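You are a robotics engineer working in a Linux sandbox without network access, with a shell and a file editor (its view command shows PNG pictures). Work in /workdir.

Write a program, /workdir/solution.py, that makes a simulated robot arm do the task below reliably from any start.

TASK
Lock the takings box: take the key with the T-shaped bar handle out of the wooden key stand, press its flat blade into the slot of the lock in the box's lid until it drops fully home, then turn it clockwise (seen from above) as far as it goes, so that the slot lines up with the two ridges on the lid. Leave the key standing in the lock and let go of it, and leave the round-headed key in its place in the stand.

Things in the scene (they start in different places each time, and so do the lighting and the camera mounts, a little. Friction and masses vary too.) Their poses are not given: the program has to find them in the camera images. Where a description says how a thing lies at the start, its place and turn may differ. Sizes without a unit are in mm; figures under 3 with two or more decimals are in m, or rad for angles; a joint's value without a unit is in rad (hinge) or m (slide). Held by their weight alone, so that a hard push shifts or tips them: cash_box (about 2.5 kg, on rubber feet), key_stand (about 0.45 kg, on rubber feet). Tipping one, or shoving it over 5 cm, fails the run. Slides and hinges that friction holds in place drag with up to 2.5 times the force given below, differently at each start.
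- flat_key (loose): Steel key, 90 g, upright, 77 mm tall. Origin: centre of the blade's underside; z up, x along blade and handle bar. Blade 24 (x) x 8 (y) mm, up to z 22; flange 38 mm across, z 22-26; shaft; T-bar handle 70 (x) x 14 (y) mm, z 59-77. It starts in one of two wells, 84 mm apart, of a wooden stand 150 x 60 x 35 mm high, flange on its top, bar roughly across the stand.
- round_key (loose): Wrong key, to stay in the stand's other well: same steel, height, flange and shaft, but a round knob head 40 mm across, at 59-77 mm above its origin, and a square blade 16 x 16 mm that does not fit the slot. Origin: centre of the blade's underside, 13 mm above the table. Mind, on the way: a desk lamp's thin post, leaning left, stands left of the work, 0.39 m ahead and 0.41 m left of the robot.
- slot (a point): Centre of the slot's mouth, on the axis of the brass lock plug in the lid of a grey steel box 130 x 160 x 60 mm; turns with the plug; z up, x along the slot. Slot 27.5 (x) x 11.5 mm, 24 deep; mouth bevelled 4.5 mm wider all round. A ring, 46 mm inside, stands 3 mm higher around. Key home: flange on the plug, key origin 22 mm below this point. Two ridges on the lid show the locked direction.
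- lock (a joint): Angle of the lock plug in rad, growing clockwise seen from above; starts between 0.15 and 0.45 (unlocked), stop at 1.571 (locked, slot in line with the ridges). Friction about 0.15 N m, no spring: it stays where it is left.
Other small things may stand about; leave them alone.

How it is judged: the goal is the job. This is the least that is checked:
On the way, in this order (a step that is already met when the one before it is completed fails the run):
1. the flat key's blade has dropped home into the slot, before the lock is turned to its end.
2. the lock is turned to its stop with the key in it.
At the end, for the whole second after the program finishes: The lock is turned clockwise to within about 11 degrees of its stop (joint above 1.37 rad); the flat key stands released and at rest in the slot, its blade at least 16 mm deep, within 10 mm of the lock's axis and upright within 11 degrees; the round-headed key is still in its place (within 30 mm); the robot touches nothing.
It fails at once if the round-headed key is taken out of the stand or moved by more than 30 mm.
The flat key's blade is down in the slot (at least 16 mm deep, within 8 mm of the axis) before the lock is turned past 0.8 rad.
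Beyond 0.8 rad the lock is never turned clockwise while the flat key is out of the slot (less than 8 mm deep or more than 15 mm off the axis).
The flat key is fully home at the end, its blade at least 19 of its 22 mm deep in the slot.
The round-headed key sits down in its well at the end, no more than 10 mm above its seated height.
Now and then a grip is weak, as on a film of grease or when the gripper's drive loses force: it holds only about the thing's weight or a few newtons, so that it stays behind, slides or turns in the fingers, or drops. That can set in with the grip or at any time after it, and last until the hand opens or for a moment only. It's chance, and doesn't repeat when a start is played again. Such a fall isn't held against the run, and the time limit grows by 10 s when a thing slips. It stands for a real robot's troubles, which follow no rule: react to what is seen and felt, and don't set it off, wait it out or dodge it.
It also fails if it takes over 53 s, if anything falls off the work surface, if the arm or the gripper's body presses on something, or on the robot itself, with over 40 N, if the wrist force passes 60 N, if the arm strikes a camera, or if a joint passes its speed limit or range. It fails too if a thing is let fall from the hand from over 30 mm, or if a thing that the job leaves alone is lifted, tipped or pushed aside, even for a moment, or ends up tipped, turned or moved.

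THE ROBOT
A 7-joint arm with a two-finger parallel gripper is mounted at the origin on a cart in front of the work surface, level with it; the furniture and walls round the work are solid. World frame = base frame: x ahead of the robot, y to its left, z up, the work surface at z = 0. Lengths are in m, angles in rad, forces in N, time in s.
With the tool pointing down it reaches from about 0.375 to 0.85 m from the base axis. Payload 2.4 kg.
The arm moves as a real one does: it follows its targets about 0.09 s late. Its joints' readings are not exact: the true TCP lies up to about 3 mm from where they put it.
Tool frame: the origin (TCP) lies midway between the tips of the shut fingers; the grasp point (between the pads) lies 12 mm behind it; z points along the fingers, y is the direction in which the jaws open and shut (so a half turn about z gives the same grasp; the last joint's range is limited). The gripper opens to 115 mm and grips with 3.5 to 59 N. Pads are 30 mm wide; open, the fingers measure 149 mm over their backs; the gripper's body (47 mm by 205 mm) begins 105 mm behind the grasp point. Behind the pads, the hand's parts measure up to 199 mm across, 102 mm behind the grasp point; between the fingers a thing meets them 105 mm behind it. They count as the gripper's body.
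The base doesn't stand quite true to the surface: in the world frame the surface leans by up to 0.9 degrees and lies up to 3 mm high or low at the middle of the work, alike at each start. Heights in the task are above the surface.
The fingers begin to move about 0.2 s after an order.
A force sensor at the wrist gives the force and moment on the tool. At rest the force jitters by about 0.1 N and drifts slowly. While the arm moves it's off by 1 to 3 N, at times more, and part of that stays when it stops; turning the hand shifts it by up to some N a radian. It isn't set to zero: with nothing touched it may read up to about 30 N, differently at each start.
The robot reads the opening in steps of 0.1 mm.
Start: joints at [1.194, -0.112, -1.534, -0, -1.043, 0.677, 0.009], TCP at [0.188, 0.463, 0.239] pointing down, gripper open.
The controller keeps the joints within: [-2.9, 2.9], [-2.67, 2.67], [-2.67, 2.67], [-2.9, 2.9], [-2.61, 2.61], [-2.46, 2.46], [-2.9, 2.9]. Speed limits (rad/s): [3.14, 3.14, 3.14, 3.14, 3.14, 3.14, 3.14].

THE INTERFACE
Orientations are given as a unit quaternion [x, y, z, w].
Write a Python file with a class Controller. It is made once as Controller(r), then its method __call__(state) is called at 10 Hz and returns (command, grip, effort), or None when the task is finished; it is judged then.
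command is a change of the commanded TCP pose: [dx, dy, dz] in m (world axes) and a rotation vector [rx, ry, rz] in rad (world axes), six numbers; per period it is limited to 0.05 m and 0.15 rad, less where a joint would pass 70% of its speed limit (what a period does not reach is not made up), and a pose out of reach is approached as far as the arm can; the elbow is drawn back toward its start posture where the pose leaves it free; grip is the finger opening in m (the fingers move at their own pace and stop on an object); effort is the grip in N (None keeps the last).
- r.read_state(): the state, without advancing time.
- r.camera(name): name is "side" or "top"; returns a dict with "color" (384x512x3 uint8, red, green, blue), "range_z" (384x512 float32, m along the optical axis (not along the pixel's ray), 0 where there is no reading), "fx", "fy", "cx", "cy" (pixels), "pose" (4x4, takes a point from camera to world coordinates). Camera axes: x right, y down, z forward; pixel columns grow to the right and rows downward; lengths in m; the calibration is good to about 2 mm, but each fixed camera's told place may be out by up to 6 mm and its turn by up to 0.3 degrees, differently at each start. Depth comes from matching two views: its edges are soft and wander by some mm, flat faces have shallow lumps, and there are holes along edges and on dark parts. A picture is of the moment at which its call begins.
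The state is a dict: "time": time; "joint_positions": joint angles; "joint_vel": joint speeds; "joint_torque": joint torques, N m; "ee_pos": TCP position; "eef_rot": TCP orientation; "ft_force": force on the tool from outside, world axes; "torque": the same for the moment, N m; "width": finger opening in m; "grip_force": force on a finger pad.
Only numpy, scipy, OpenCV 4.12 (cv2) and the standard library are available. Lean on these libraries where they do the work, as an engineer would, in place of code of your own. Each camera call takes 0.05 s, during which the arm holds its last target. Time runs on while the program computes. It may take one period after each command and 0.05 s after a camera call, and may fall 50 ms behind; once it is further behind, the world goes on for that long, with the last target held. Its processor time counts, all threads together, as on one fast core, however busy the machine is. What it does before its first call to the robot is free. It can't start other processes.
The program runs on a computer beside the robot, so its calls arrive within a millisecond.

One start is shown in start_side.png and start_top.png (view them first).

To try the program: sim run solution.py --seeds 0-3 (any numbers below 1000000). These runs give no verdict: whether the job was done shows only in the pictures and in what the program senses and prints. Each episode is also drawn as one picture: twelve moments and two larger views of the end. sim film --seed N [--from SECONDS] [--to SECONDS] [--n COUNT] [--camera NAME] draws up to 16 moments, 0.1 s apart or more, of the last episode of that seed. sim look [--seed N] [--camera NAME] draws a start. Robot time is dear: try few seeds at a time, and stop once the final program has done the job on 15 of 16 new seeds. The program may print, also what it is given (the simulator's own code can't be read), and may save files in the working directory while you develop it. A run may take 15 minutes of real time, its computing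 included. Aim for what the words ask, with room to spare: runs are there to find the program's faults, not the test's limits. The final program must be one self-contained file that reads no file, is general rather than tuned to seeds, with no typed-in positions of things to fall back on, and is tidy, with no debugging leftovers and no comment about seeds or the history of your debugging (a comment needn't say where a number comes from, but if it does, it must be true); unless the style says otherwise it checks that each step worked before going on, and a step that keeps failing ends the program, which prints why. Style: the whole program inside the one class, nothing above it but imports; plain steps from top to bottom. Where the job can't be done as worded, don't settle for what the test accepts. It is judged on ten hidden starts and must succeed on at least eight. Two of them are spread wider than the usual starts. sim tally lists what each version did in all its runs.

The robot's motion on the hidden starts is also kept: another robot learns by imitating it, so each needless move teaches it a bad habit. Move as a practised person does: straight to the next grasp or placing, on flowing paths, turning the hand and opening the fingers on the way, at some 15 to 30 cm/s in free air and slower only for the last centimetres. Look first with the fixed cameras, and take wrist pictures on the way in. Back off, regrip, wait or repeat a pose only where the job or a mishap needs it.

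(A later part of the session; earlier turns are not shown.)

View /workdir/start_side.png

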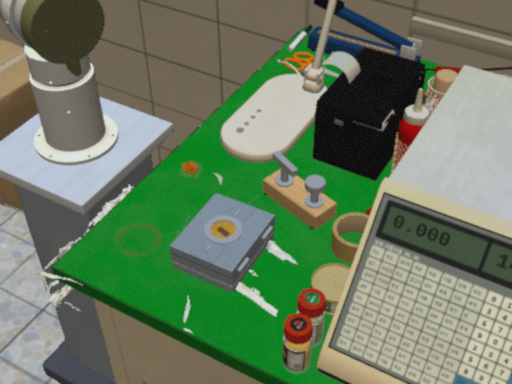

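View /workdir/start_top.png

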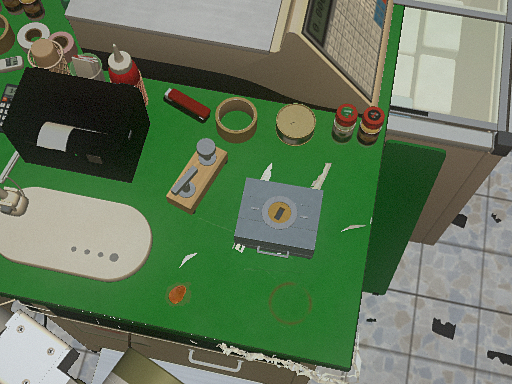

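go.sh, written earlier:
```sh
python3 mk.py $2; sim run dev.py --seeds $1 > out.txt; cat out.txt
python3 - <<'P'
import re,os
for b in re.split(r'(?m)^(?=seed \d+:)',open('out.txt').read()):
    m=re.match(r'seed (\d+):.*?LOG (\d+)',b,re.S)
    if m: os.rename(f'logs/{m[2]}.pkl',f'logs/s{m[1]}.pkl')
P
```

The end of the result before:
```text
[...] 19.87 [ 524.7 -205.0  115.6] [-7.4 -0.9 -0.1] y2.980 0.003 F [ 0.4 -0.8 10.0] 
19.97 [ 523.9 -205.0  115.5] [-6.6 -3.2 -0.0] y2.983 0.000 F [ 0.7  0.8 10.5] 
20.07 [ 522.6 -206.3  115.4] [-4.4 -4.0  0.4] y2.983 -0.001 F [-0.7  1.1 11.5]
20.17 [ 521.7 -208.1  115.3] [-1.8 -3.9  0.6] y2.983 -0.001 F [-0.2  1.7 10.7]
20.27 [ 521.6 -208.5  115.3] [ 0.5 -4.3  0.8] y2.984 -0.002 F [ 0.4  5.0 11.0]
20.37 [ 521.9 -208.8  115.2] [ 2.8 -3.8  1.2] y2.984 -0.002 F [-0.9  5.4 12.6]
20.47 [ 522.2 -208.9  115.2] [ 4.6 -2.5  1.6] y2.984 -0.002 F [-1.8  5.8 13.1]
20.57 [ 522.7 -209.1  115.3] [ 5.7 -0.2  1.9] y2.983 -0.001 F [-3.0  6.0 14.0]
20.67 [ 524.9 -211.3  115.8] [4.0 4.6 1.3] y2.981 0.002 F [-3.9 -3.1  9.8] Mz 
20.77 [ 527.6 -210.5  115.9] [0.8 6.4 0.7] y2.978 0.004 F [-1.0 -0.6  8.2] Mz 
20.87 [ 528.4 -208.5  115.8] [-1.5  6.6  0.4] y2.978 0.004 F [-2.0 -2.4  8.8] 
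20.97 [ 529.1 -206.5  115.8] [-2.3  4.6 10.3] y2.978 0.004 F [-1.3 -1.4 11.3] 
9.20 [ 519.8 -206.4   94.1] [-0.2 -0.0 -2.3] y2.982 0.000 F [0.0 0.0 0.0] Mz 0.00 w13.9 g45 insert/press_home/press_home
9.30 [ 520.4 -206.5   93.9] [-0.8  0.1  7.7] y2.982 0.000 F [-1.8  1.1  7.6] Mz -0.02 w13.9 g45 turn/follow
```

```bash
cd /workdir; python3 - <<'E'
t=open('solution.py').read()
def rep(a,b):
    global t
    assert t.count(a)==1,a
    t=t.replace(a,b)
a=t.index("    def press_home");b=t.index("    def turn(self)")
t=t[:a]+'''    def press_home(self):
        """Lowers the key until it meets something. Tells whether that was its flange landing on the plug."""
        zero = np.array(self.state["ft_force"])
        for _ in range(40):
            self.check_held()
            force = self.state["ft_force"] - zero
            to_go = self.held_key()[1][2] - (self.lock[2] - self.BLADE)
            if force[2] > 3.5 or to_go < -0.004:
                return abs(to_go) < 0.004
            if force[2] < 1.5:
                zero += 0.4 * force
            pace = 0.004 if 0.009 < to_go < 0.02 else 0.0025 if to_go > 0.009 else 0.0015
            yield self.step(np.r_[self.give_way(force), -pace, 0, 0, 0])
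        return False

'''+t[b:]
a=t.index("        for attempt in range(4):");b=t.index("    def lift(self")
t=t[:a]+'''        self.measure_held_key(views)
        for along, across in self.NUDGES:
            rot, mouth = self.hand_for((key_rot, self.lock + key_rot @ (along, across, 0)))
            yield from self.follow(self.plan([mouth + 0.009 * self.UP, mouth + 0.003 * self.UP], rot,
                                             speed=0.1, end_speed=0.03))
            self.key = (key_rot, self.lock - self.BLADE * self.UP)
            if (yield from self.press_home()):
                return
            yield self.step(np.r_[0, 0, self.hand()[1][2] - self.target[2], 0, 0, 0])
            self.measure_held_key(self.look())
            if self.in_lock(self.held_key()):
                return
            print(f"At {self.state['time']:.1f} s: the blade has missed the slot.")
            clear = max(0.01, self.lock[2] + 0.01 - self.held_key()[1][2])
            yield from self.follow(self.plan([self.target + clear * self.UP]))
        raise RuntimeError("the blade does not enter the slot")

'''+t[b:]
rep("    SEEN = 0.38","    NUDGES = ((0, 0), (0, 0), (0.002, 0), (-0.002, 0), (0, 0.002), (0, -0.002), (0, 0))  # tries at the slot\n    SEEN = 0.38")
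rep("views, moved=False)","views)");rep("if moved or score","if score")
rep("""        self.slot_heading = self.heading(slot[0])
""","""        slot, _ = self.fit(views, throat, slot, self.freedom(0.0007, 0.0007, 0.001, turn=0.1), tries=600)
        self.slot_heading = self.heading(slot[0])
""")
open('solution.py','w').write(t)
E
cat > x_off.py <<'E'
    bias=np.zeros(3)
    def measure_held_key(s,views):
        s.lock=s.lock-s.bias
        super().measure_held_key(views)
        s.lock=s.lock+s.bias
    def turn(s):
        for k,(a,r) in enumerate([(0,.003),(1.57,.003),(3.14,.003),(4.71,.003),(.8,.003)]):
            s.lock=s.lock-s.bias
            s.bias=r*s.upright(s.slot_heading+a)[:,0]
            s.lock=s.lock+s.bias
            t=s.state['time'];yield from s.insert();print('TRIAL',a,r,'%.1f..%.1f'%(t,s.state['time']))
        s.lock=s.lock-s.bias
        yield from Base.turn(s)
E
sh go.sh 18 x_off.py
```

```text
seed 18: ran (30.22 s, 0.72 s of it while the program computed)
  peaks (forces smoothed over 0.04 s; joint_speed as a share of its limit): {'wrist_N': 17.77, 'joint_speed': 0.23}
  printed:
      0.1 grasp [422.1  26.5  69. ] 0.014 tilt 0
      2.4 register_to_fingers [-1.7  2.1  3.1] [0. 0. 0.] 0.66
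      4.7 measure_held_key [-0.5  1.   1.2] [0. 0. 0.] 0.58
      6.2 pressed True [ 0.6 -0.4  0.8]
      6.8 measure_held_key [-0.1 -0.7  1.3] [0. 0. 0.] 0.54
      8.1 pressed True [-0.6  0.5  2. ]
    TRIAL 0 0.003 6.2..8.1
      8.7 measure_held_key [ 0.1 -0.   1. ] [0. 0. 0.] 0.57
      9.2 pressed False [-1.4  1.  23.8]
      9.3 measure_held_key [0.4 0.  0.1] [0. 0. 0.] 0.55
    At 9.3 s: the blade has missed the slot.
      10.0 pressed False [ 0.6  0.4 24. ]
      10.1 measure_held_key [-0.2  0.2 -0. ] [0. 0. 0.] 0.55
    At 10.1 s: the blade has missed the slot.
      10.8 pressed False [-1.8  1.4 24.1]
      10.9 measure_held_key [ 0.  -0.1 -0.5] [0. 0. 0.] 0.55
    At 10.9 s: the blade has missed the slot.
      11.7 pressed False [ 4.6 -1.1 23.5]
      11.8 measure_held_key [-0.2  0.   0.1] [0. 0. 0.] 0.54
    At 11.8 s: the blade has missed the slot.
      13.2 pressed True [ 0.2 -1.9  1.9]
    TRIAL 1.57 0.003 8.1..13.2
      13.8 measure_held_key [0.1 0.3 0.4] [0. 0. 0.] 0.55
      14.3 pressed False [-0.9  0.6 23.6]
      14.4 measure_held_key [-0.3  0.2 -0.9] [0. 0. 0.] 0.54
    At 14.4 s: the blade has missed the slot.
      15.8 pressed True [ 0.8 -0.1  1.6]
    TRIAL 3.14 0.003 13.2..15.8
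      16.4 measure_held_key [-0.9 -0.1 -0.4] [0. 0. 0.] 0.54
      16.9 pressed False [-1.6  0.3 23.3]
      17.0 measure_held_key [ 1.4  0.2 -1.2] [0. 0. 0.] 0.56
    At 17.0 s: the blade has missed the slot.
      17.8 pressed False [ 1.2 -0.  22.6]
      17.9 measure_held_key [-0.3  0.8 -1.2] [0. 0. 0.] 0.56
    At 17.9 s: the blade has missed the slot.
      18.7 pressed False [-1.4  0.8 22.1]
      18.8 measure_held_key [ 0.2 -0.2 -0.6] [0. 0. 0.] 0.55
    At 18.8 s: the blade has missed the slot.
      19.6 pressed False [ 3.4 -1.4 21.7]
      19.7 measure_held_key [-0.8  0.2 -0.4] [0. 0. 0.] 0.56
    At 19.7 s: the blade has missed the slot.
      20.5 pressed False [ 0.5 -1.3 21.8]
      20.6 measure_held_key [-0.5  0.4 -0.9] [0. 0. 0.] 0.56
    At 20.6 s: the blade has missed the slot.
      21.4 pressed False [ 0.7  1.2 21.1]
      21.5 measure_held_key [ 0.5 -0.7  0.3] [0. 0. 0.] 0.56
    At 21.5 s: the blade has missed the slot.
      22.4 pressed False [ 2.8  0.6 20.9]
      22.5 measure_held_key [ 0.5 -0.4  0. ] [0. 0. 0.] 0.55
    At 22.5 s: the blade has missed the slot.
    At 22.8 s: the blade does not enter the slot.
      24.3 find_key_again [-1.5  1.   0. ] [-0.   0.   3.9] 0.19
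    At 26.7 s: there is no room for the fingers round the fallen key.
      27.8 find_key_again [ 0.1  0.3 -0.1] [-0.2 -0.1 -0.6] 0.48
    At 27.8 s: there is no room for the fingers round the fallen key.
      28.2 find_key_again [-0.2 -0.2  0.1] [ 0.5 -0.7  0.2] 0.48
    At 28.2 s: there is no room for the fingers round the fallen key.
      28.6 find_key_again [-0.3  0.1  0.2] [0.2 0.9 1.2] 0.48
    At 28.6 s: there is no room for the fingers round the fallen key.
    Giving up: there is no room for the fingers round the fallen key, time after time.
    LOG 23786471 t=28.9
1 run
```

```bash
cd /workdir; python3 pics.py 18:-6:-5:-4:-1 45; cat > t10.py <<'E'
from t4 import *
log,pics,fits=pickle.load(open('logs/s18.pkl','rb'))
k=fits[-1][3][0];print(k[0],k[1]*1e3,(k[1]+.068*k[0][:,2])*1e3,np.degrees(np.arccos(k[0][2,2])),np.degrees(np.arcsin(k[0][2,0])))
E
python3 t10.py
```

View /workdir/z.png

```text
[[ 1.  -0.1 -0. ]
 [-0.1 -0.8 -0.6]
 [ 0.   0.6 -0.8]] [458.9 -15.4  65.7] [456.4 -54.8  10.3] 144.520719037321 2.403521799643445
```

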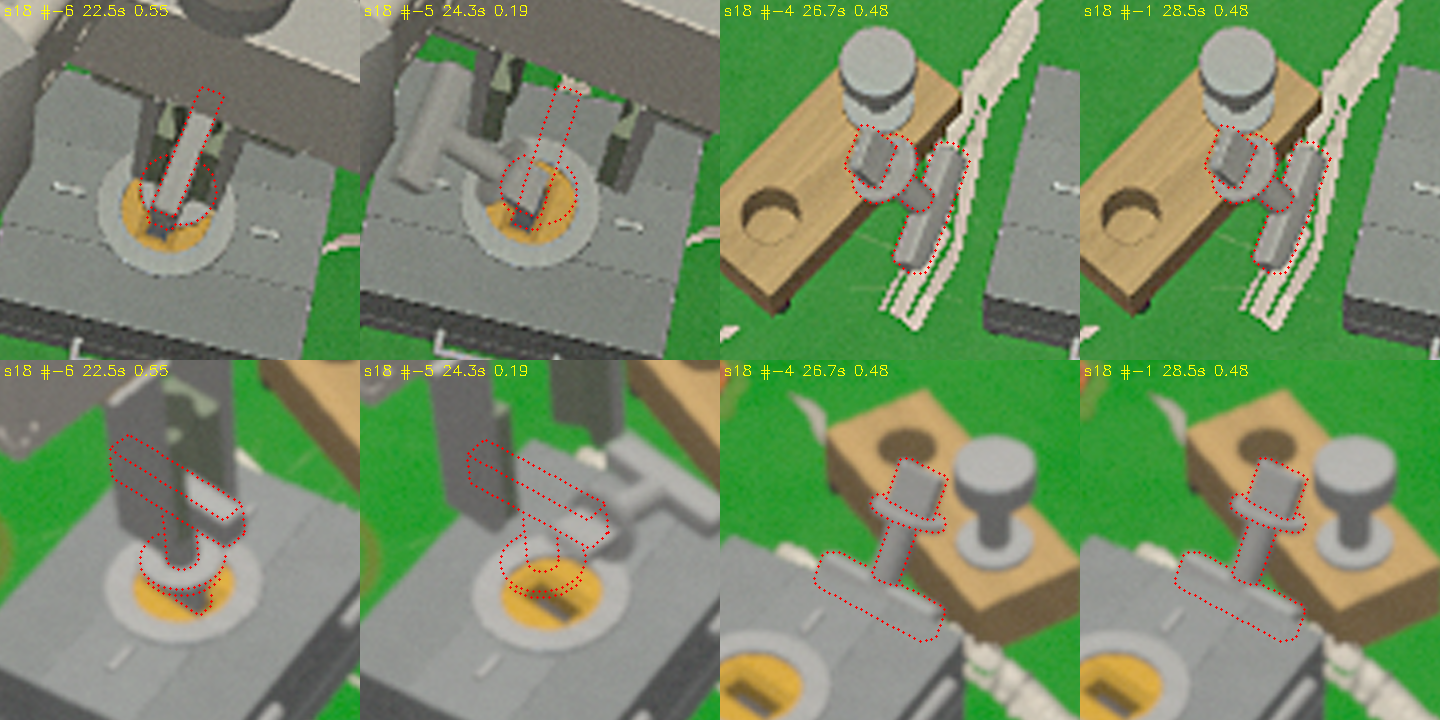

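```bash
cd /workdir; python3 - <<'E'
t=open('solution.py').read()
def rep(a,b):
    global t
    assert t.count(a)==1,a
    t=t.replace(a,b)
rep("clear = max(0.01, self.lock[2] + 0.01 - self.held_key()[1][2])","clear = max(0.01, self.lock[2] + 0.025 - self.held_key()[1][2])")
rep("    NUDGES = ((0, 0), (0, 0), (0.002, 0), (-0.002, 0), (0, 0.002), (0, -0.002), (0, 0))  # tries at the slot\n",
    "    # Aims along and across the slot, one for each try at it.\n    NUDGES = 0.0025 * np.array([(0, 0), (0, 0), (0, 1), (0, -1), (1, 0), (-1, 0), (0, 0)])\n")
rep("[mouth + 0.009 * self.UP, mouth + 0.003 * self.UP]","[mouth + 0.018 * self.UP, mouth + 0.004 * self.UP]")
rep("""        back = -rot[:, 2] if self.grip_width == self.BAR_WIDTH else self.UP
""","""        back = -rot[:, 2]
""")
a=t.index("        # Fallen: a hold is");b=t.index("    # ---------------------------------------------------------------- moving")
t=t[:a]+'''        return self.roomiest_grasp()

    def roomiest_grasp(self):
        """Of the holds on a fallen key, the one that leaves the hand the most room."""
        rot, pos = self.key
        # Height on the key, the key's axis to close along, width, and how far the fingertips go past.
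        holds = [(self.BAR_MIDDLE, 0, self.BAR_LENGTH, 0.003), (self.BAR_MIDDLE, 1, self.BAR_WIDTH, 0.006)]
        if rot[2, 2] < 0.2:
            holds = [(0.001, 0, 0.024, 0.008), *holds, (0.024, 0, 0.038, 0.007)]
        scenery = self.scenery()
        scenery = scenery[np.linalg.norm(scenery - pos, axis=1) < 0.25]
        options = []
        for (rank, hold), lean, aside in itertools.product(enumerate(holds), (0, 0.4, -0.4), (0, 0.009, -0.009)):
            height, column, width, depth = hold
            closing = rot[:, column]
            if abs(closing[2]) > 0.72:
                continue
            pointing = Rotation.from_rotvec(lean * closing).apply(closing[2] * closing - self.UP)
            hand_rot = self.hand_rot(closing, pointing)
            grasp = pos + height * rot[:, 2] + hand_rot @ (aside, 0, depth)
            if aside and width == 0.024:
                continue
            x, y, z = ((scenery - grasp) @ hand_rot).T
            fingers = np.max([abs(x) - 0.015, abs(abs(y) - width / 2 - 0.012) - 0.012, z], axis=0)
            body = np.max([abs(x) - 0.024, abs(y) - 0.103, z + 0.114], axis=0)
            room = np.partition(np.minimum(fingers, body), 3)[3]
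            merit = min(room, 0.005) - 0.0005 * rank - 0.005 * abs(lean) - 0.2 * abs(aside)
            options.append((merit, hand_rot, grasp, width))
        merit, *grasp = max(options, key=lambda option: option[0])
        if merit < -0.008:
            raise RuntimeError("there is no room for the fingers round the fallen key")
        return grasp

'''+t[b:]
rep("""            if aside and width == 0.024:
                continue
""","")
rep("if abs(closing[2]) > 0.72:","if abs(closing[2]) > 0.72 or (aside and height < self.BLADE):")
rep("""self.BAR_LENGTH

        return self.roomiest""","""self.BAR_LENGTH
        return self.roomiest""")
open('solution.py','w').write(t)
E
cat > t11.py <<'E'
from t4 import *
import time
def run(path,key=None):
    log,pics,fits=pickle.load(open(path,'rb'))
    class F(Fake):
        i=0
        def camera(s,n): return {k:(v.astype('float32') if k=='range_z' else v) for k,v in pics[s.i][1][n=='side'].items() if k not in('name','hand','width')}
    f=F();s=C(f);s.survey();f.i=-1
    t=time.process_time();s.key=s.find_fallen_key(s.look());t1=time.process_time()
    try:
        r,g,w=s.choose_grasp();print(path,'tilt %.0f'%np.degrees(np.arccos(s.key[0][2,2])),'w',w,'lean %.0f'%np.degrees(np.arccos(-r[2,2])),s.key[0].T@(g-s.key[1])*1e3,'%.2f %.2f'%(t1-t,time.process_time()-t1),'lay %.1f'%s.laying_heading())
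    except RuntimeError as e: print(path,e)
for i in range(2,8): run(f'logs_probe/s{i}.pkl')
run('logs/s18.pkl')
E
python3 t11.py
```

```text
logs_probe/s2.pkl tilt 117 w 0.024 lean 0 [ 0.  -7.1  4.6] 3.07 0.12 lay -1.9
logs_probe/s3.pkl there is no room for the fingers round the fallen key
logs_probe/s4.pkl tilt 103 w 0.024 lean 3 [ 0.  -7.8  2.7] 3.01 0.13 lay -1.8
logs_probe/s5.pkl tilt 102 w 0.07 lean 1 [ 0.  -2.9 68.6] 3.07 0.12 lay -1.9
logs_probe/s6.pkl tilt 102 w 0.07 lean 23 [ 0.  -2.9 67.4] 3.24 0.11 lay -1.9
logs_probe/s7.pkl tilt 142 w 0.038 lean 1 [ 0.   2.9 35. ] 3.15 0.15 lay -2.0
logs/s18.pkl tilt 144 w 0.038 lean 23 [-0.  -1.3 35.3] 3.03 0.13 lay -2.0
```

```bash
cd /workdir; python3 - <<'E'
t=open('solution.py').read()
def rep(a,b):
    global t
    assert t.count(a)==1,a
    t=t.replace(a,b)
rep("""        cloud = self.cloud(self.first_views[0])[self.first_views[0]["range_z"] > 0]
""","""        depth = cv2.medianBlur(self.first_views[0]["range_z"], 5)
        nearest = cv2.erode(np.where(depth > 0, depth, np.inf), np.ones((7, 7)))
        sharp = (depth > 0) & (depth - nearest < 0.012)  # leaves out the smear beside edges
        cloud = self.cloud(dict(self.first_views[0], range_z=depth))[sharp]
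""")
rep("""            fingers = np.max([abs(x) - 0.015, abs(abs(y) - width / 2 - 0.012) - 0.012, z], axis=0)""",
"""            fingers = np.max([abs(x) - 0.016, abs(abs(y) - width / 2 - 0.012) - 0.014, z], axis=0)""")
open('solution.py','w').write(t)
E
sed -i 's/        merit, \*grasp = max/        print(round(max(o[0] for o in options),4),end=" ")\n&/' solution.py; python3 t11.py; sed -i '/print(round(max/d' solution.py; sh go.sh 19-22 x_drop.py
```

```text
-0.0028 logs_probe/s2.pkl tilt 117 w 0.024 lean 0 [ 0.  -7.1  4.6] 3.34 0.11 lay -1.9
0.0022 logs_probe/s3.pkl tilt 102 w 0.07 lean 1 [-0.  -2.9 68.6] 2.91 0.11 lay -1.9
0.005 logs_probe/s4.pkl tilt 103 w 0.024 lean 3 [ 0.  -7.8  2.7] 2.94 0.11 lay -1.8
-0.0017 logs_probe/s5.pkl tilt 102 w 0.07 lean 1 [ 0.  -2.9 68.6] 3.13 0.11 lay -1.9
-0.0047 logs_probe/s6.pkl tilt 102 w 0.07 lean 23 [ 0.  -2.9 67.4] 2.94 0.11 lay -1.9
0.0017 logs_probe/s7.pkl tilt 142 w 0.038 lean 1 [ 0.   2.9 35. ] 3.11 0.14 lay -2.0
-0.0015 logs/s18.pkl tilt 144 w 0.038 lean 23 [-0.  -1.3 35.3] 2.96 0.11 lay -2.0
seed 19: ran (31.25 s, 3.45 s of it while the program computed)
  peaks (forces smoothed over 0.04 s; joint_speed as a share of its limit): {'wrist_N': 34.25, 'joint_speed': 0.73}
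  printed:
      0.1 grasp [485.  -38.8  69. ] 0.014 tilt 0
      2.7 register_to_fingers [0.9 1.5 1.3] [0. 0. 0.] 0.54
      INJECT 11
    At 5.4 s: the key has slipped from the fingers.
      6.0 find_key_again [2.1 4.1 0. ] [0. 0. 7.] 0.31
      8.1 grasp [544.7 -47.2  25.5] 0.014 tilt 74
      10.6 register_to_fingers [2.5 1.1 0.2] [0. 0. 0.] 0.61
    At 11.1 s: the hand has run into something.
      11.8 find_key_again [ 4.  -6.  -1.6] [1.  0.7 1.7] 0.51
      11.8 grasp [543.  -55.   24.6] 0.014 tilt 74
      12.4 register_to_fingers [ 0.4 -0.1  0.2] [0. 0. 0.] 0.64
      15.7 measure_held_key [-2.6 -0.9 -2.5] [0. 0. 0.] 0.36
      16.7 pressed False [ 6.8 -1.2 44.3]
      16.8 measure_held_key [ 2.7 -1.   1.1] [0. 0. 0.] 0.31
    At 16.8 s: the blade has missed the slot.
      17.9 pressed False [ 10.2 -10.9  48.5]
      18.0 measure_held_key [-0.4 -1.8  1.2] [0. 0. 0.] 0.39
    At 18.0 s: the blade has missed the slot.
      19.0 pressed False [10.4 -5.6 49.9]
      19.2 measure_held_key [ 5.9 -0.8 -1.1] [0. 0. 0.] 0.34
    At 19.2 s: the blade has missed the slot.
    At 20.1 s: the hand has run into something.
      22.2 find_key_again [ 3.3 -0.9  0. ] [ 0.   0.  18.3] 0.25
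    At 24.9 s: the key is not to be seen.
      25.9 find_key_again [ 3.2 -0.5  0. ] [ 0.   0.  18.7] 0.20
    At 26.2 s: the key is not to be seen.
      27.3 find_key_again [3.1 0.3 0. ] [ 0.   0.  18.9] 0.20
    At 27.6 s: the key is not to be seen.
      28.7 find_key_again [ 3.  -0.8  0. ] [ 0.   0.  18.4] 0.20
    At 29.0 s: the key is not to be seen.
    Giving up: the key is not to be seen, time after time.
    LOG 20834133 t=29.9
seed 20: ran (14.37 s, 1.88 s of it while the program computed)
  peaks (forces smoothed over 0.04 s; joint_speed as a share of its limit): {'wrist_N': 3.68, 'joint_speed': 0.22}
  printed:
      0.1 grasp [467.2 -13.6  69. ] 0.014 tilt 0
      2.6 register_to_fingers [-1.6 -5.9  0.6] [0. 0. 0.] 0.60
      INJECT 12
      4.9 measure_held_key [-0.5 -0.3  0.2] [0. 0. 0.] 0.43
    At 5.4 s: the key has slipped from the fingers.
      6.4 find_key_again [-0.2 -0.7 -2.3] [ -0.   -0.  -14.8] 0.28
    At 8.9 s: the key is not to be seen.
      9.9 find_key_again [-0.4 -1.6 -1.7] [ 0.   0.  13.1] 0.26
    At 10.2 s: the key is not to be seen.
      10.6 find_key_again [-0.2 -1.1 -1.9] [ 0.   0.  13.5] 0.26
    At 10.9 s: the key is not to be seen.
      11.9 find_key_again [-0.4 -1.7 -1.4] [ 0.   0.  12.6] 0.26
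    At 12.2 s: the key is not to be seen.
    Giving up: the key is not to be seen, time after time.
    LOG 15951853 t=13.1
seed 21: ran (32.57 s, 0.68 s of it while the program computed)
  peaks (forces smoothed over 0.04 s; joint_speed as a share of its limit): {'wrist_N': 14.67, 'joint_speed': 0.55}
  printed:
      0.1 grasp [469.1  82.4  69. ] 0.014 tilt 0
      2.3 register_to_fingers [ 2.3 -0.9  1.4] [0. 0. 0.] 0.67
      INJECT 8
    At 4.7 s: the key has slipped from the fingers.
      5.3 find_key_again [3.3 1.3 0. ] [0.  0.  4.4] 0.22
      7.2 grasp [300.2  78.5   2.1] 0.07 tilt 105
      11.2 register_to_fingers [ 0.1 -0.  -0.1] [0. 0. 0.] 0.58
      15.9 find_key_again [ 1.4 -3.2  4.2] [ 2.6 -2.6 -2.7] 0.42
      15.9 grasp [ 514.7 -184.8   75.2] 0.07 tilt 107
      17.1 register_to_fingers [-1.6  0.5  0.1] [0. 0. 0.] 0.55
      21.6 measure_held_key [-0.4  0.1  0.7] [0. 0. 0.] 0.50
      22.3 pressed False [ 0.6 -0.5 22.6]
      22.4 measure_held_key [-0.   0.9 -1.2] [0. 0. 0.] 0.48
    At 22.4 s: the blade has missed the slot.
      24.2 pressed True [ 0.  -0.4  1.1]
      25.1 find_key_again [ 0.7 -0.9 -0.8] [-0.  -0.  -1.2] 0.49
      25.1 grasp [ 520.7 -177.3   91.9] 0.014 tilt 0
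      27.2 register_to_fingers [ 1. -2. -0.] [0. 0. 0.] 0.62
      28.4 pressed True [ 0.4 -1.3 -1.2]
      31.2 find_key_again [-0.1 -0.6 -0.5] [ 0.  -0.   4.3] 0.53
      final [ -0.1  -0.6 -22.5] left -0.14
    Locked.
    LOG 22769615 t=31.2
seed 22: ran (48.13 s, 3.82 s of it while the program computed)
  peaks (forces smoothed over 0.04 s; joint_speed as a share of its limit): {'wrist_N': 20.65, 'joint_speed': 0.7}
  printed:
      0.1 grasp [503.1  88.   69. ] 0.014 tilt 0
      2.4 register_to_fingers [-1.6 -4.8  2.6] [0. 0. 0.] 0.58
      INJECT 10
      4.9 measure_held_key [-0.5  3.1 -3.4] [0. 0. 0.] 0.18
    At 5.1 s: the key has slipped from the fingers.
      5.8 find_key_again [-2.  -4.1  0. ] [ 0.   0.  14.1] 0.24
      8.1 grasp [ 475.9 -161.1   73.5] 0.07 tilt 98
      10.9 register_to_fingers [-2.2  0.4 -0.2] [0. 0. 0.] 0.54
    At 13.3 s: the grip is weak.
      14.8 find_key_again [ 2.8 -5.2  3.6] [ 6.   3.2 -2.3] 0.25
      17.2 grasp [498.5 -30.2  13.7] 0.024 tilt 101
      19.6 register_to_fingers [ 1.3  0.6 -0. ] [0. 0. 0.] 0.48
      25.4 find_key_again [-0.7 -3.1 -1. ] [ 0.6 -1.3 -1.3] 0.46
      25.4 grasp [ 472.8 -168.2   74.2] 0.07 tilt 103
      26.6 register_to_fingers [-1.2 -0.1 -0.1] [0. 0. 0.] 0.55
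      31.2 measure_held_key [1.4 1.7 1.5] [0. 0. 0.] 0.50
      31.6 pressed False [-1.9  5.8 25.4]
      31.8 measure_held_key [ 0.6 -0.3  0.9] [0. 0. 0.] 0.51
    At 31.8 s: the blade has missed the slot.
      32.5 pressed False [-1.5  5.3 25.8]
      32.7 measure_held_key [-0.  -0.   0.9] [0. 0. 0.] 0.52
    At 32.7 s: the blade has missed the slot.
      33.4 pressed False [-1.3  8.2 26.4]
      33.6 measure_held_key [ 0.4  0.1 -0.1] [0. 0. 0.] 0.51
    At 33.6 s: the blade has missed the slot.
      34.3 pressed False [-2.6  3.8 26.2]
      34.5 measure_held_key [-0.3  0.   0.4] [0. 0. 0.] 0.51
    At 34.5 s: the blade has missed the slot.
      35.2 pressed False [-0.4  4.2 26.5]
      35.4 measure_held_key [-0.6 -0.3  0.5] [0. 0. 0.] 0.51
    At 35.4 s: the blade has missed the slot.
      36.1 pressed False [-5.2  4.5 26.7]
      36.3 measure_held_key [ 0.9 -0.   0.1] [0. 0. 0.] 0.51
    At 36.3 s: the blade has missed the slot.
      37.0 pressed False [-1.7  7.1 26.8]
      37.2 measure_held_key [-0.2  0.3 -0.4] [0. 0. 0.] 0.51
    At 37.2 s: the blade has missed the slot.
    At 37.5 s: the blade does not enter the slot.
      39.5 find_key_again [ 3.6 -2.   0. ] [ 0.  -0.  11.4] 0.18
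    At 41.9 s: the key is not to be seen.
      42.9 find_key_again [ 2.4 -4.3 -0. ] [ 0.  -0.   6.5] 0.22
    At 43.2 s: the key is not to be seen.
      44.2 find_key_again [ 2.6 -3.2  0. ] [ 0.  -0.  11.6] 0.21
    At 44.5 s: the key is not to be seen.
      45.5 find_key_again [ 3.1 -3.2  0. ] [ 0.  -0.  10.1] 0.22
    At 45.8 s: the key is not to be seen.
    Giving up: the key is not to be seen, time after time.
    LOG 23802865 t=46.8
4 run
```

```bash
cd /workdir; python3 - <<'E'
import pickle,numpy as np,cv2
rows=[[],[]]
for i,k in ((19,3),(19,-1),(20,-1),(22,-1)):
    log,pics,fits=pickle.load(open(f'logs/s{i}.pkl','rb'))
    print(i,[(j,round(p[0],1)) for j,p in enumerate(pics)])
    rows[0].append(cv2.resize(pics[k][1][0]['color'][60:340,140:420,::-1],None,fx=1.7,fy=1.7))
    rows[1].append(cv2.resize(pics[k][1][1]['color'][90:370,100:380,::-1],None,fx=1.7,fy=1.7))
    if k<0:
      for l in log:
        v=abs(l[0]['joint_vel'])
        if v.max()>1.75: print('%.1f'%l[0]['time'],l[4][:20],v.round(1),l[0]['joint_positions'].round(2))
cv2.imwrite('z2.png',np.vstack([np.hstack(r) for r in rows]))
E
python3 pics.py 19:3:5:7:8:9
```

View /workdir/z2.png

View /workdir/z.png

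```text
19 [(0, 0.0), (1, 2.6), (2, 6.0), (3, 8.1), (4, 10.5), (5, 11.8), (6, 12.3), (7, 15.6), (8, 16.8), (9, 18.0), (10, 19.1), (11, 22.2), (12, 24.9), (13, 25.9), (14, 26.2), (15, 27.2), (16, 27.5), (17, 28.6), (18, 28.9)]
19 [(0, 0.0), (1, 2.6), (2, 6.0), (3, 8.1), (4, 10.5), (5, 11.8), (6, 12.3), (7, 15.6), (8, 16.8), (9, 18.0), (10, 19.1), (11, 22.2), (12, 24.9), (13, 25.9), (14, 26.2), (15, 27.2), (16, 27.5), (17, 28.6), (18, 28.9)]
12.2 reach/follow_and_loo [0.  1.8 1.2 0.1 0.2 1.  0.3] [ 0.61 -0.14 -2.08 -0.77 -0.95  0.36  0.12]
12.3 reach/follow_and_loo [0.  1.8 1.2 0.2 0.2 0.9 0.2] [ 0.61  0.05 -1.95 -0.75 -0.93  0.45  0.14]
16.2 insert/follow [0.4 0.3 0.9 2.  0.9 0.2 2.1] [-0.64 -0.63 -2.47  0.7  -0.69 -0.13 -0.91]
16.3 insert/follow [0.2 0.2 0.8 2.1 1.1 0.6 2.2] [-0.67 -0.66 -2.56  0.91 -0.58 -0.09 -1.13]
16.4 insert/follow [0.1 0.  0.5 1.9 0.6 0.4 1.9] [-0.68 -0.67 -2.63  1.11 -0.49 -0.03 -1.33]
20 [(0, 0.0), (1, 2.5), (2, 4.8), (3, 6.3), (4, 8.8), (5, 9.9), (6, 10.2), (7, 10.6), (8, 10.9), (9, 11.8), (10, 12.2)]
22 [(0, 0.0), (1, 2.3), (2, 4.8), (3, 5.7), (4, 8.0), (5, 10.7), (6, 14.7), (7, 17.1), (8, 19.4), (9, 25.3), (10, 26.4), (11, 31.0), (12, 31.7), (13, 32.6), (14, 33.5), (15, 34.4), (16, 35.3), (17, 36.2), (18, 37.1), (19, 39.4), (20, 41.8), (21, 42.8), (22, 43.1), (23, 44.1), (24, 44.4), (25, 45.5), (26, 45.8)]
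9.3 reach/follow_and_loo [1.4 0.6 0.5 0.5 0.1 0.3 2. ] [ 0.32 -0.59 -1.93  0.08 -1.19  0.48  0.12]
9.4 reach/follow_and_loo [1.5 0.4 0.4 0.7 0.1 0.2 2.2] [ 0.18 -0.64 -1.97  0.13 -1.2   0.46 -0.1 ]
9.5 reach/follow_and_loo [1.5 0.2 0.2 0.7 0.  0.  2.2] [ 0.02 -0.67 -2.    0.2  -1.2   0.44 -0.31]
9.6 reach/follow_and_loo [1.5 0.  0.2 0.8 0.  0.  2.2] [-0.13 -0.68 -2.02  0.28 -1.2   0.44 -0.53]
9.7 reach/follow_and_loo [1.4 0.3 0.  0.7 0.  0.3 2.2] [-0.28 -0.67 -2.03  0.35 -1.2   0.46 -0.75]
9.8 reach/follow_and_loo [1.3 0.6 0.  0.7 0.2 0.4 2.2] [-0.42 -0.63 -2.03  0.42 -1.19  0.49 -0.97]
9.9 reach/follow_and_loo [1.2 0.9 0.3 0.6 0.2 0.5 2.2] [-0.55 -0.56 -2.02  0.48 -1.18  0.53 -1.19]
10.0 reach/follow_and_loo [1.  1.2 0.5 0.4 0.3 0.6 2. ] [-0.66 -0.46 -1.98  0.53 -1.15  0.58 -1.41]
10.1 reach/follow_and_loo [0.7 1.3 0.7 0.3 0.3 0.6 1.8] [-0.75 -0.34 -1.92  0.57 -1.12  0.64 -1.6 ]
15.6 find_key_again/follo [0.7 1.2 0.7 0.4 0.2 0.6 1.8] [-0.75 -0.26 -1.8   0.57 -1.16  0.63 -1.55]
15.7 find_key_again/follo [1.  1.1 0.5 0.5 0.2 0.6 2.1] [-0.66 -0.38 -1.87  0.53 -1.19  0.56 -1.36]
15.8 find_key_again/follo [1.2 0.8 0.3 0.6 0.2 0.4 2.2] [-0.55 -0.48 -1.91  0.47 -1.21  0.51 -1.14]
15.9 find_key_again/follo [1.4 0.5 0.1 0.7 0.1 0.3 2.2] [-0.42 -0.54 -1.93  0.4  -1.22  0.47 -0.92]
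16.0 find_key_again/follo [1.4 0.2 0.  0.7 0.1 0.2 2.2] [-0.28 -0.58 -1.93  0.33 -1.23  0.45 -0.7 ]
16.1 find_key_again/follo [1.5 0.  0.1 0.7 0.1 0.  2.2] [-0.14 -0.59 -1.93  0.26 -1.24  0.44 -0.48]
16.2 find_key_again/follo [1.5 0.2 0.3 0.7 0.  0.  2.2] [ 0.01 -0.58 -1.91  0.19 -1.24  0.44 -0.26]
16.3 find_key_again/follo [1.4 0.4 0.3 0.5 0.  0.3 2.1] [ 0.15 -0.55 -1.88  0.12 -1.24  0.45 -0.05]
16.4 find_key_again/follo [1.2 0.5 0.4 0.4 0.1 0.3 1.9] [ 0.28 -0.5  -1.85  0.08 -1.24  0.48  0.15]
```

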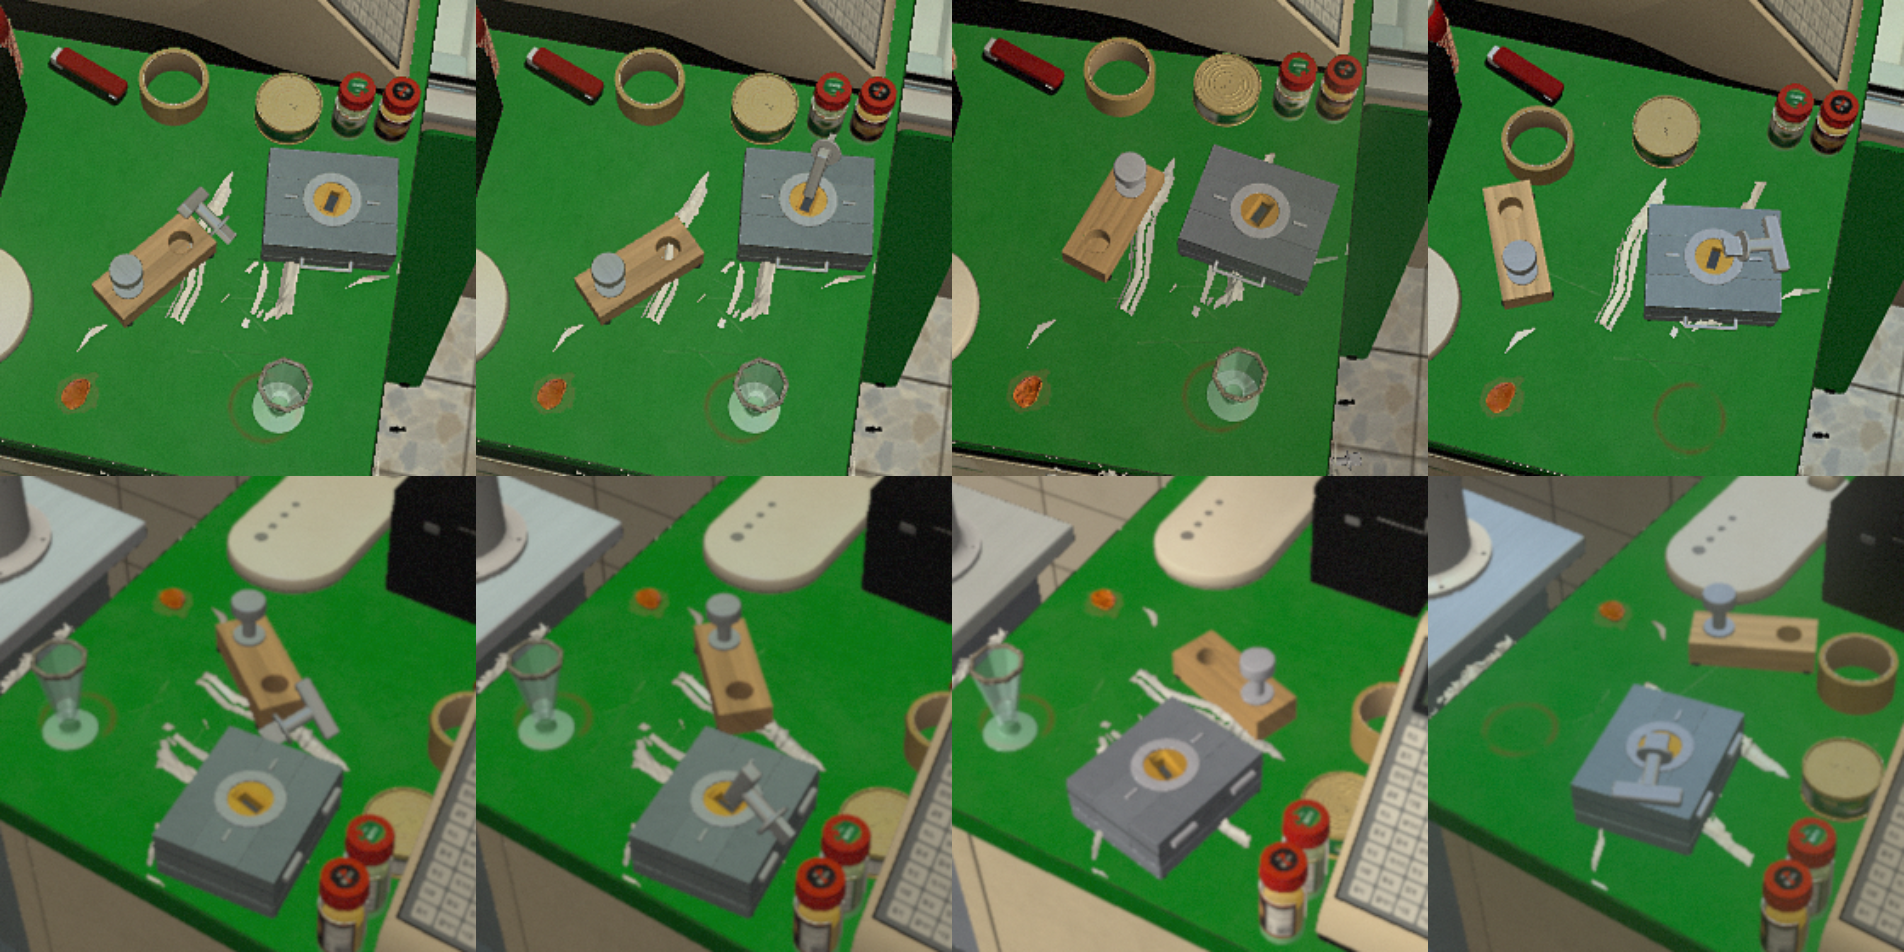

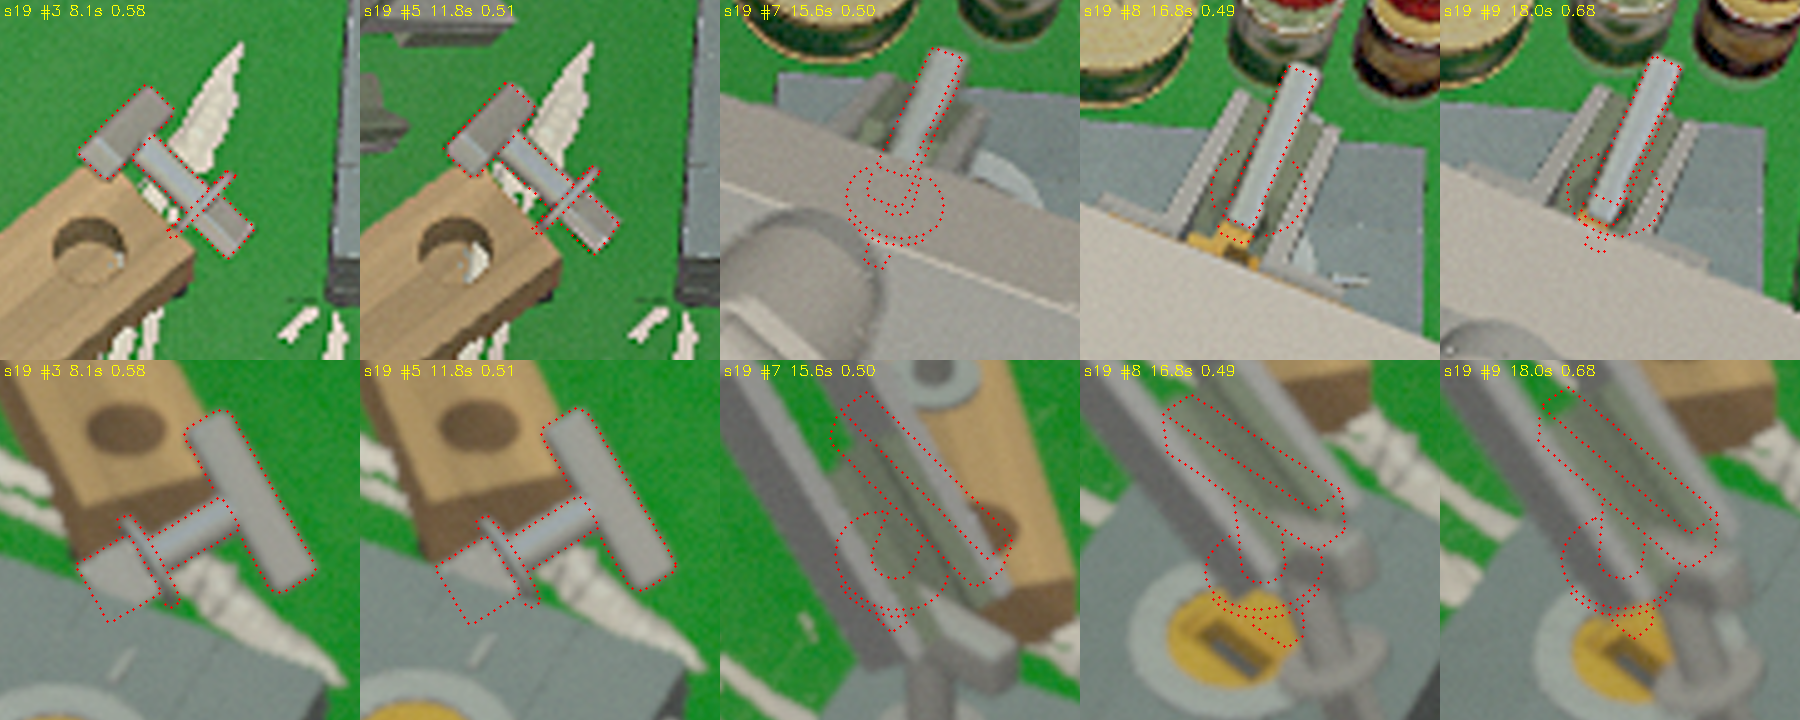

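```bash
cd /workdir; python3 - <<'E'
t=open('solution.py').read()
def rep(a,b):
    global t
    assert t.count(a)==1,a
    t=t.replace(a,b)
def between(a,b,new):
    global t
    i=t.index(a);j=t.index(b,i);t=t[:i]+new+t[j:]
rep("""        self.speed = 0.0
        self.opening = self.state["width"]
""","""        self.speed = 0.0
        self.outrun = False  # whether the arm may have dropped part of a command
        self.opening = self.state["width"]
""")
rep("""                elif -self.held[0][2, 2] > np.cos(self.LEAN + 0.15):""","""                elif self.can_insert():""")
rep("""                    if self.grip_width == self.BAR_WIDTH and self.target_rot[2, 2] < -0.95:""","""                    if self.grip_width == self.BAR_WIDTH:""")
rep("""        self.opening = self.grip_width + (0.036 if self.grip_width == self.BAR_WIDTH else 0.018)
        path =""","""        standing = self.key[0][2, 2] > 0.85
        self.opening = self.open_width = self.grip_width + (0.036 if standing else 0.018)
        path =""")
rep("""[grasp + 0.03 * back, grasp], speed=0.12 if self.key[0][2, 2] > 0.85 else 0.05)""","""[grasp + 0.03 * back, grasp], rot, speed=0.12 if standing else 0.05)""")
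rep("self.opening = self.grip_width + 0.036\n","self.opening = self.open_width\n")
rep("""        for along, across in self.NUDGES:
""","""        for along, across in self.NUDGES:
            if not self.can_insert():
                raise RuntimeError("the key has swung round in the fingers")
""")
rep("""            yield self.step(np.r_[0, 0, self.hand()[1][2] - self.target[2], 0, 0, 0])
""","""            yield self.halt()
""")
rep("""            yield from self.follow(self.plan([self.target + clear * self.UP]))
""","""            yield from self.follow(self.plan([self.target + clear * self.UP]))
            yield from self.catch_up()
""")
between("    def lift(self","    def press_home",'''    def lift(self, path):
        """The start of a carry. A key whose grip fades this early is lowered back."""
        start = self.target[2]
        for command in path:
            if self.state["grip_force"] < 0.4 * self.EFFORT:
                yield self.halt()
                yield from self.set_down(start)
                raise RuntimeError("the grip is weak")
            yield from self.follow([command])

''')
between("    def lay_on_lid","    # ---------------------------------------------------------------- where",'''    def lay_on_lid(self):
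        """Lays a fallen key flat on the lock, its head to where the hand has room to lean."""
        axis = self.held[0][:, 2]
        heading = self.laying_heading()
        tip = np.clip(self.LYING - np.arccos(-axis[2]), -0.8, 0.8)
        roll = 0.5 * (self.grip_width == self.BAR_WIDTH)  # held on edge, it is left to fall flat
        rot = Rotation.from_euler("yxz", (tip, roll, heading)).as_matrix() @ self.pointing_down(np.pi * (axis[0] < 0))
        key_rot = rot @ self.held[0]
        key_pos = self.lock - 0.049 * key_rot[:, 2]
        key_pos[2] = self.lock[2] + self.RING - self.lowest_point(key_rot)
        path = self.plan_carry(*self.hand_for((key_rot, key_pos + 0.008 * self.UP)), end_speed=0.03)
        yield from self.lift(path[:5])
        yield from self.follow(path[5:])
        self.key = (key_rot, key_pos)
        yield from self.set_down(self.target[2] - 0.016)

    def set_down(self, floor):
        """Lowers the held key until it rests on something, or the hand is down at the height floor."""
        zero = self.state["ft_force"][2]
        while self.target[2] > floor and self.state["ft_force"][2] < zero + 3.5 and not self.is_lost():
            yield self.step(np.r_[0, 0, -0.0025, 0, 0, 0])
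            zero = min(zero, self.state["ft_force"][2])
        self.held = None

    def let_go(self):
        """Opens the fingers, once the key has something under it, and rises clear."""
        if self.held is not None and not self.in_lock(self.held_key()):
            yield from self.set_down(0.02)
        self.held, self.speed, self.opening = None, 0.0, self.open_width
        for _ in range(8):
            yield self.step()
            if self.state["width"] > self.grip_width + 0.004 and self.state["grip_force"] < 1:
                break
        rise = np.clip(self.CLEAR - self.target[2], 0, 0.06)
        for command in self.plan([self.target + rise * self.UP]) + [np.zeros(6)]:
            yield self.step(command)
        yield from self.catch_up()

''')
rep("max(above[2], 0.14)","max(above[2], self.CLEAR - 0.01)")
rep("    SPEED, ACC","    CLEAR = 0.15  # height at which the fingers are clear of a key in the lock\n    SPEED, ACC")
rep("""        self.held = None  # its pose""","""        self.grip_width, self.open_width = self.BAR_WIDTH, self.opening
        self.held = None  # its pose""")
rep("""    def left_to_turn(self""","""    def is_lost(self):
        return self.state["width"] < self.grip_width - 0.006

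    def can_insert(self):
        \"\"\"Whether the hand can lean far enough to hold the key upright over the slot.\"\"\"
        return -self.held[0][2, 2] > np.cos(0.35 if self.grip_width == self.BAR_WIDTH else self.LEAN + 0.15)

    def lowest_point(self, key_rot):
        return (np.vstack(self.whole_key) @ key_rot[2]).min()

    def left_to_turn(self""")
rep("""self.held is not None and self.state["width"] < self.grip_width - 0.006:""","""self.held is not None and self.is_lost():""")
rep("""        lowest = (np.vstack(self.whole_key) @ self.held_key()[0][2]).min() + self.held_key()[1][2]
""","""        key_rot, key_pos = self.held_key()
        lowest = key_pos[2] + self.lowest_point(key_rot)
""")
rep("""@ self.target_rot
        return command
""","""@ self.target_rot
        self.outrun |= np.abs(self.state["joint_vel"]).max() > 2.0
        return command

    def halt(self):
        \"\"\"Takes back what the arm has not yet followed.\"\"\"
        back = self.hand()[1] - self.target
        self.speed, self.outrun = 0.0, True
        return self.step(np.r_[back * min(1.0, 0.035 / (np.linalg.norm(back) + 1e-9)), 0, 0, 0])

    def catch_up(self):
        \"\"\"After a command that may have been cut short, lets the arm settle and reckons on from where it is.\"\"\"
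        if self.outrun:
            for _ in range(3):
                yield self.step()
            rot, pos = self.hand()
            if np.linalg.norm(pos - self.target) > 0.004 or np.abs(rot - self.target_rot).max() > 0.015:
                self.target_rot, self.target = rot, pos
            self.speed, self.outrun = 0.0, False
""")
rep("""                yield self.step(np.r_[self.hand()[1] - self.target, 0, 0, 0])
""","""                yield self.halt()
""")
rep("""        yield from self.follow(path[-1:])
        return [top""","""        yield from self.follow(path[-1:])
        yield from self.catch_up()
        return [top""")
rep("""        spin = np.zeros(3) if rot is None else self.spin_to(rot, points[-1])[1]
        turning = 0.92 * (length - turn_after)
        turn_speed = self.TURN_RATE * turning / (1.3 * np.linalg.norm(spin) + 1e-9)
""","""        _, spin, twist = self.spin_to(self.target_rot if rot is None else rot, points[-1])
        turning = 0.92 * (length - turn_after)
        turn_speed = self.TURN_RATE * turning / (max(np.linalg.norm(spin), 0.8 * abs(twist)) + 1e-9)
""")
rep("0.28, 0.7, 1.3","0.28, 0.7, 1.0")
rep('''"""The way round to rot that keeps the last joint in range, with an angle to spare. Returns cost and spin."""''','''"""The way round to rot that keeps the last joint in range, with an angle to spare.

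        Returns its cost, its rotation vector and about how far the last joint twists.
        """''')
rep("""            joint = self.state["joint_positions"][6] + swing + spin @ self.target_rot[:, 2]
            options.append((np.linalg.norm(spin) + 30 * max(0, joint + spare - 2.75, -2.75 - joint), spin))""",
"""            twist = swing + spin @ self.target_rot[:, 2]
            joint = self.state["joint_positions"][6] + twist
            options.append((np.linalg.norm(spin) + 30 * max(0, joint + spare - 2.75, -2.75 - joint), spin, twist))""")
rep("""            yield self.step()
            views = self.look()""","""            yield self.step()
            yield from self.catch_up()
            views = self.look()""")
rep("""        for angles in itertools.product((0.3, 1.1, self.LYING, 2.5), np.arange(12) * np.pi / 6):
            rot = Rotation.from_euler("xz", angles).as_matrix()
""","""        rolls_and_tilts = ((0, 0.3), (0, 1.1), (0, self.LYING), (0, 2.5), (0.8, 1.5), (1.57, 1.3), (2.35, 1.5))
        for (roll, tilt), heading in itertools.product(rolls_and_tilts, np.arange(12) * np.pi / 6):
            rot = Rotation.from_euler("zxz", (roll, tilt, heading)).as_matrix()
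""")
rep("if found[0][1] < self.SEEN:","if found[0][1] < 0.7 * self.SEEN:")
open('solution.py','w').write(t)
E
cat >> t11.py <<'E'
run('logs/s19.pkl');run('logs/s22.pkl');run('logs/s20.pkl')
E
sed -i "s/^for i in range(2,8): run.*//; s/s.key=s.find_fallen_key(s.look());t1/vs=s.look();s.key=s.find_fallen_key(vs);print(s.fit(vs,s.whole_key,s.key,s.freedom(.0001),tries=30)[1],s.key[1]*1e3,s.key[0][2]);t1/" t11.py;  python3 t11.py 2>&1 | tail -12
```

```text
0.3556282483979015 [437.9 -45.6  -9.3] [ 0.2 -0.1  1. ]
logs/s19.pkl tilt 10 w 0.014 lean 10 [-0. -0. 56.] 4.04 0.00 lay -2.0
Traceback (most recent call last):
  File "/workdir/t11.py", line 15, in <module>
    run('logs/s19.pkl');run('logs/s22.pkl');run('logs/s20.pkl')
                        ~~~^^^^^^^^^^^^^^^^
  File "/workdir/t11.py", line 9, in run
    t=time.process_time();vs=s.look();s.key=s.find_fallen_key(vs);print(s.fit(vs,s.whole_key,s.key,s.freedom(.0001),tries=30)[1],s.key[1]*1e3,s.key[0][2]);t1=time.process_time()
                                            ~~~~~~~~~~~~~~~~~^^^^
  File "/workdir/solution.py", line 600, in find_fallen_key
    raise RuntimeError("the key is not to be seen")
RuntimeError: the key is not to be seen
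```

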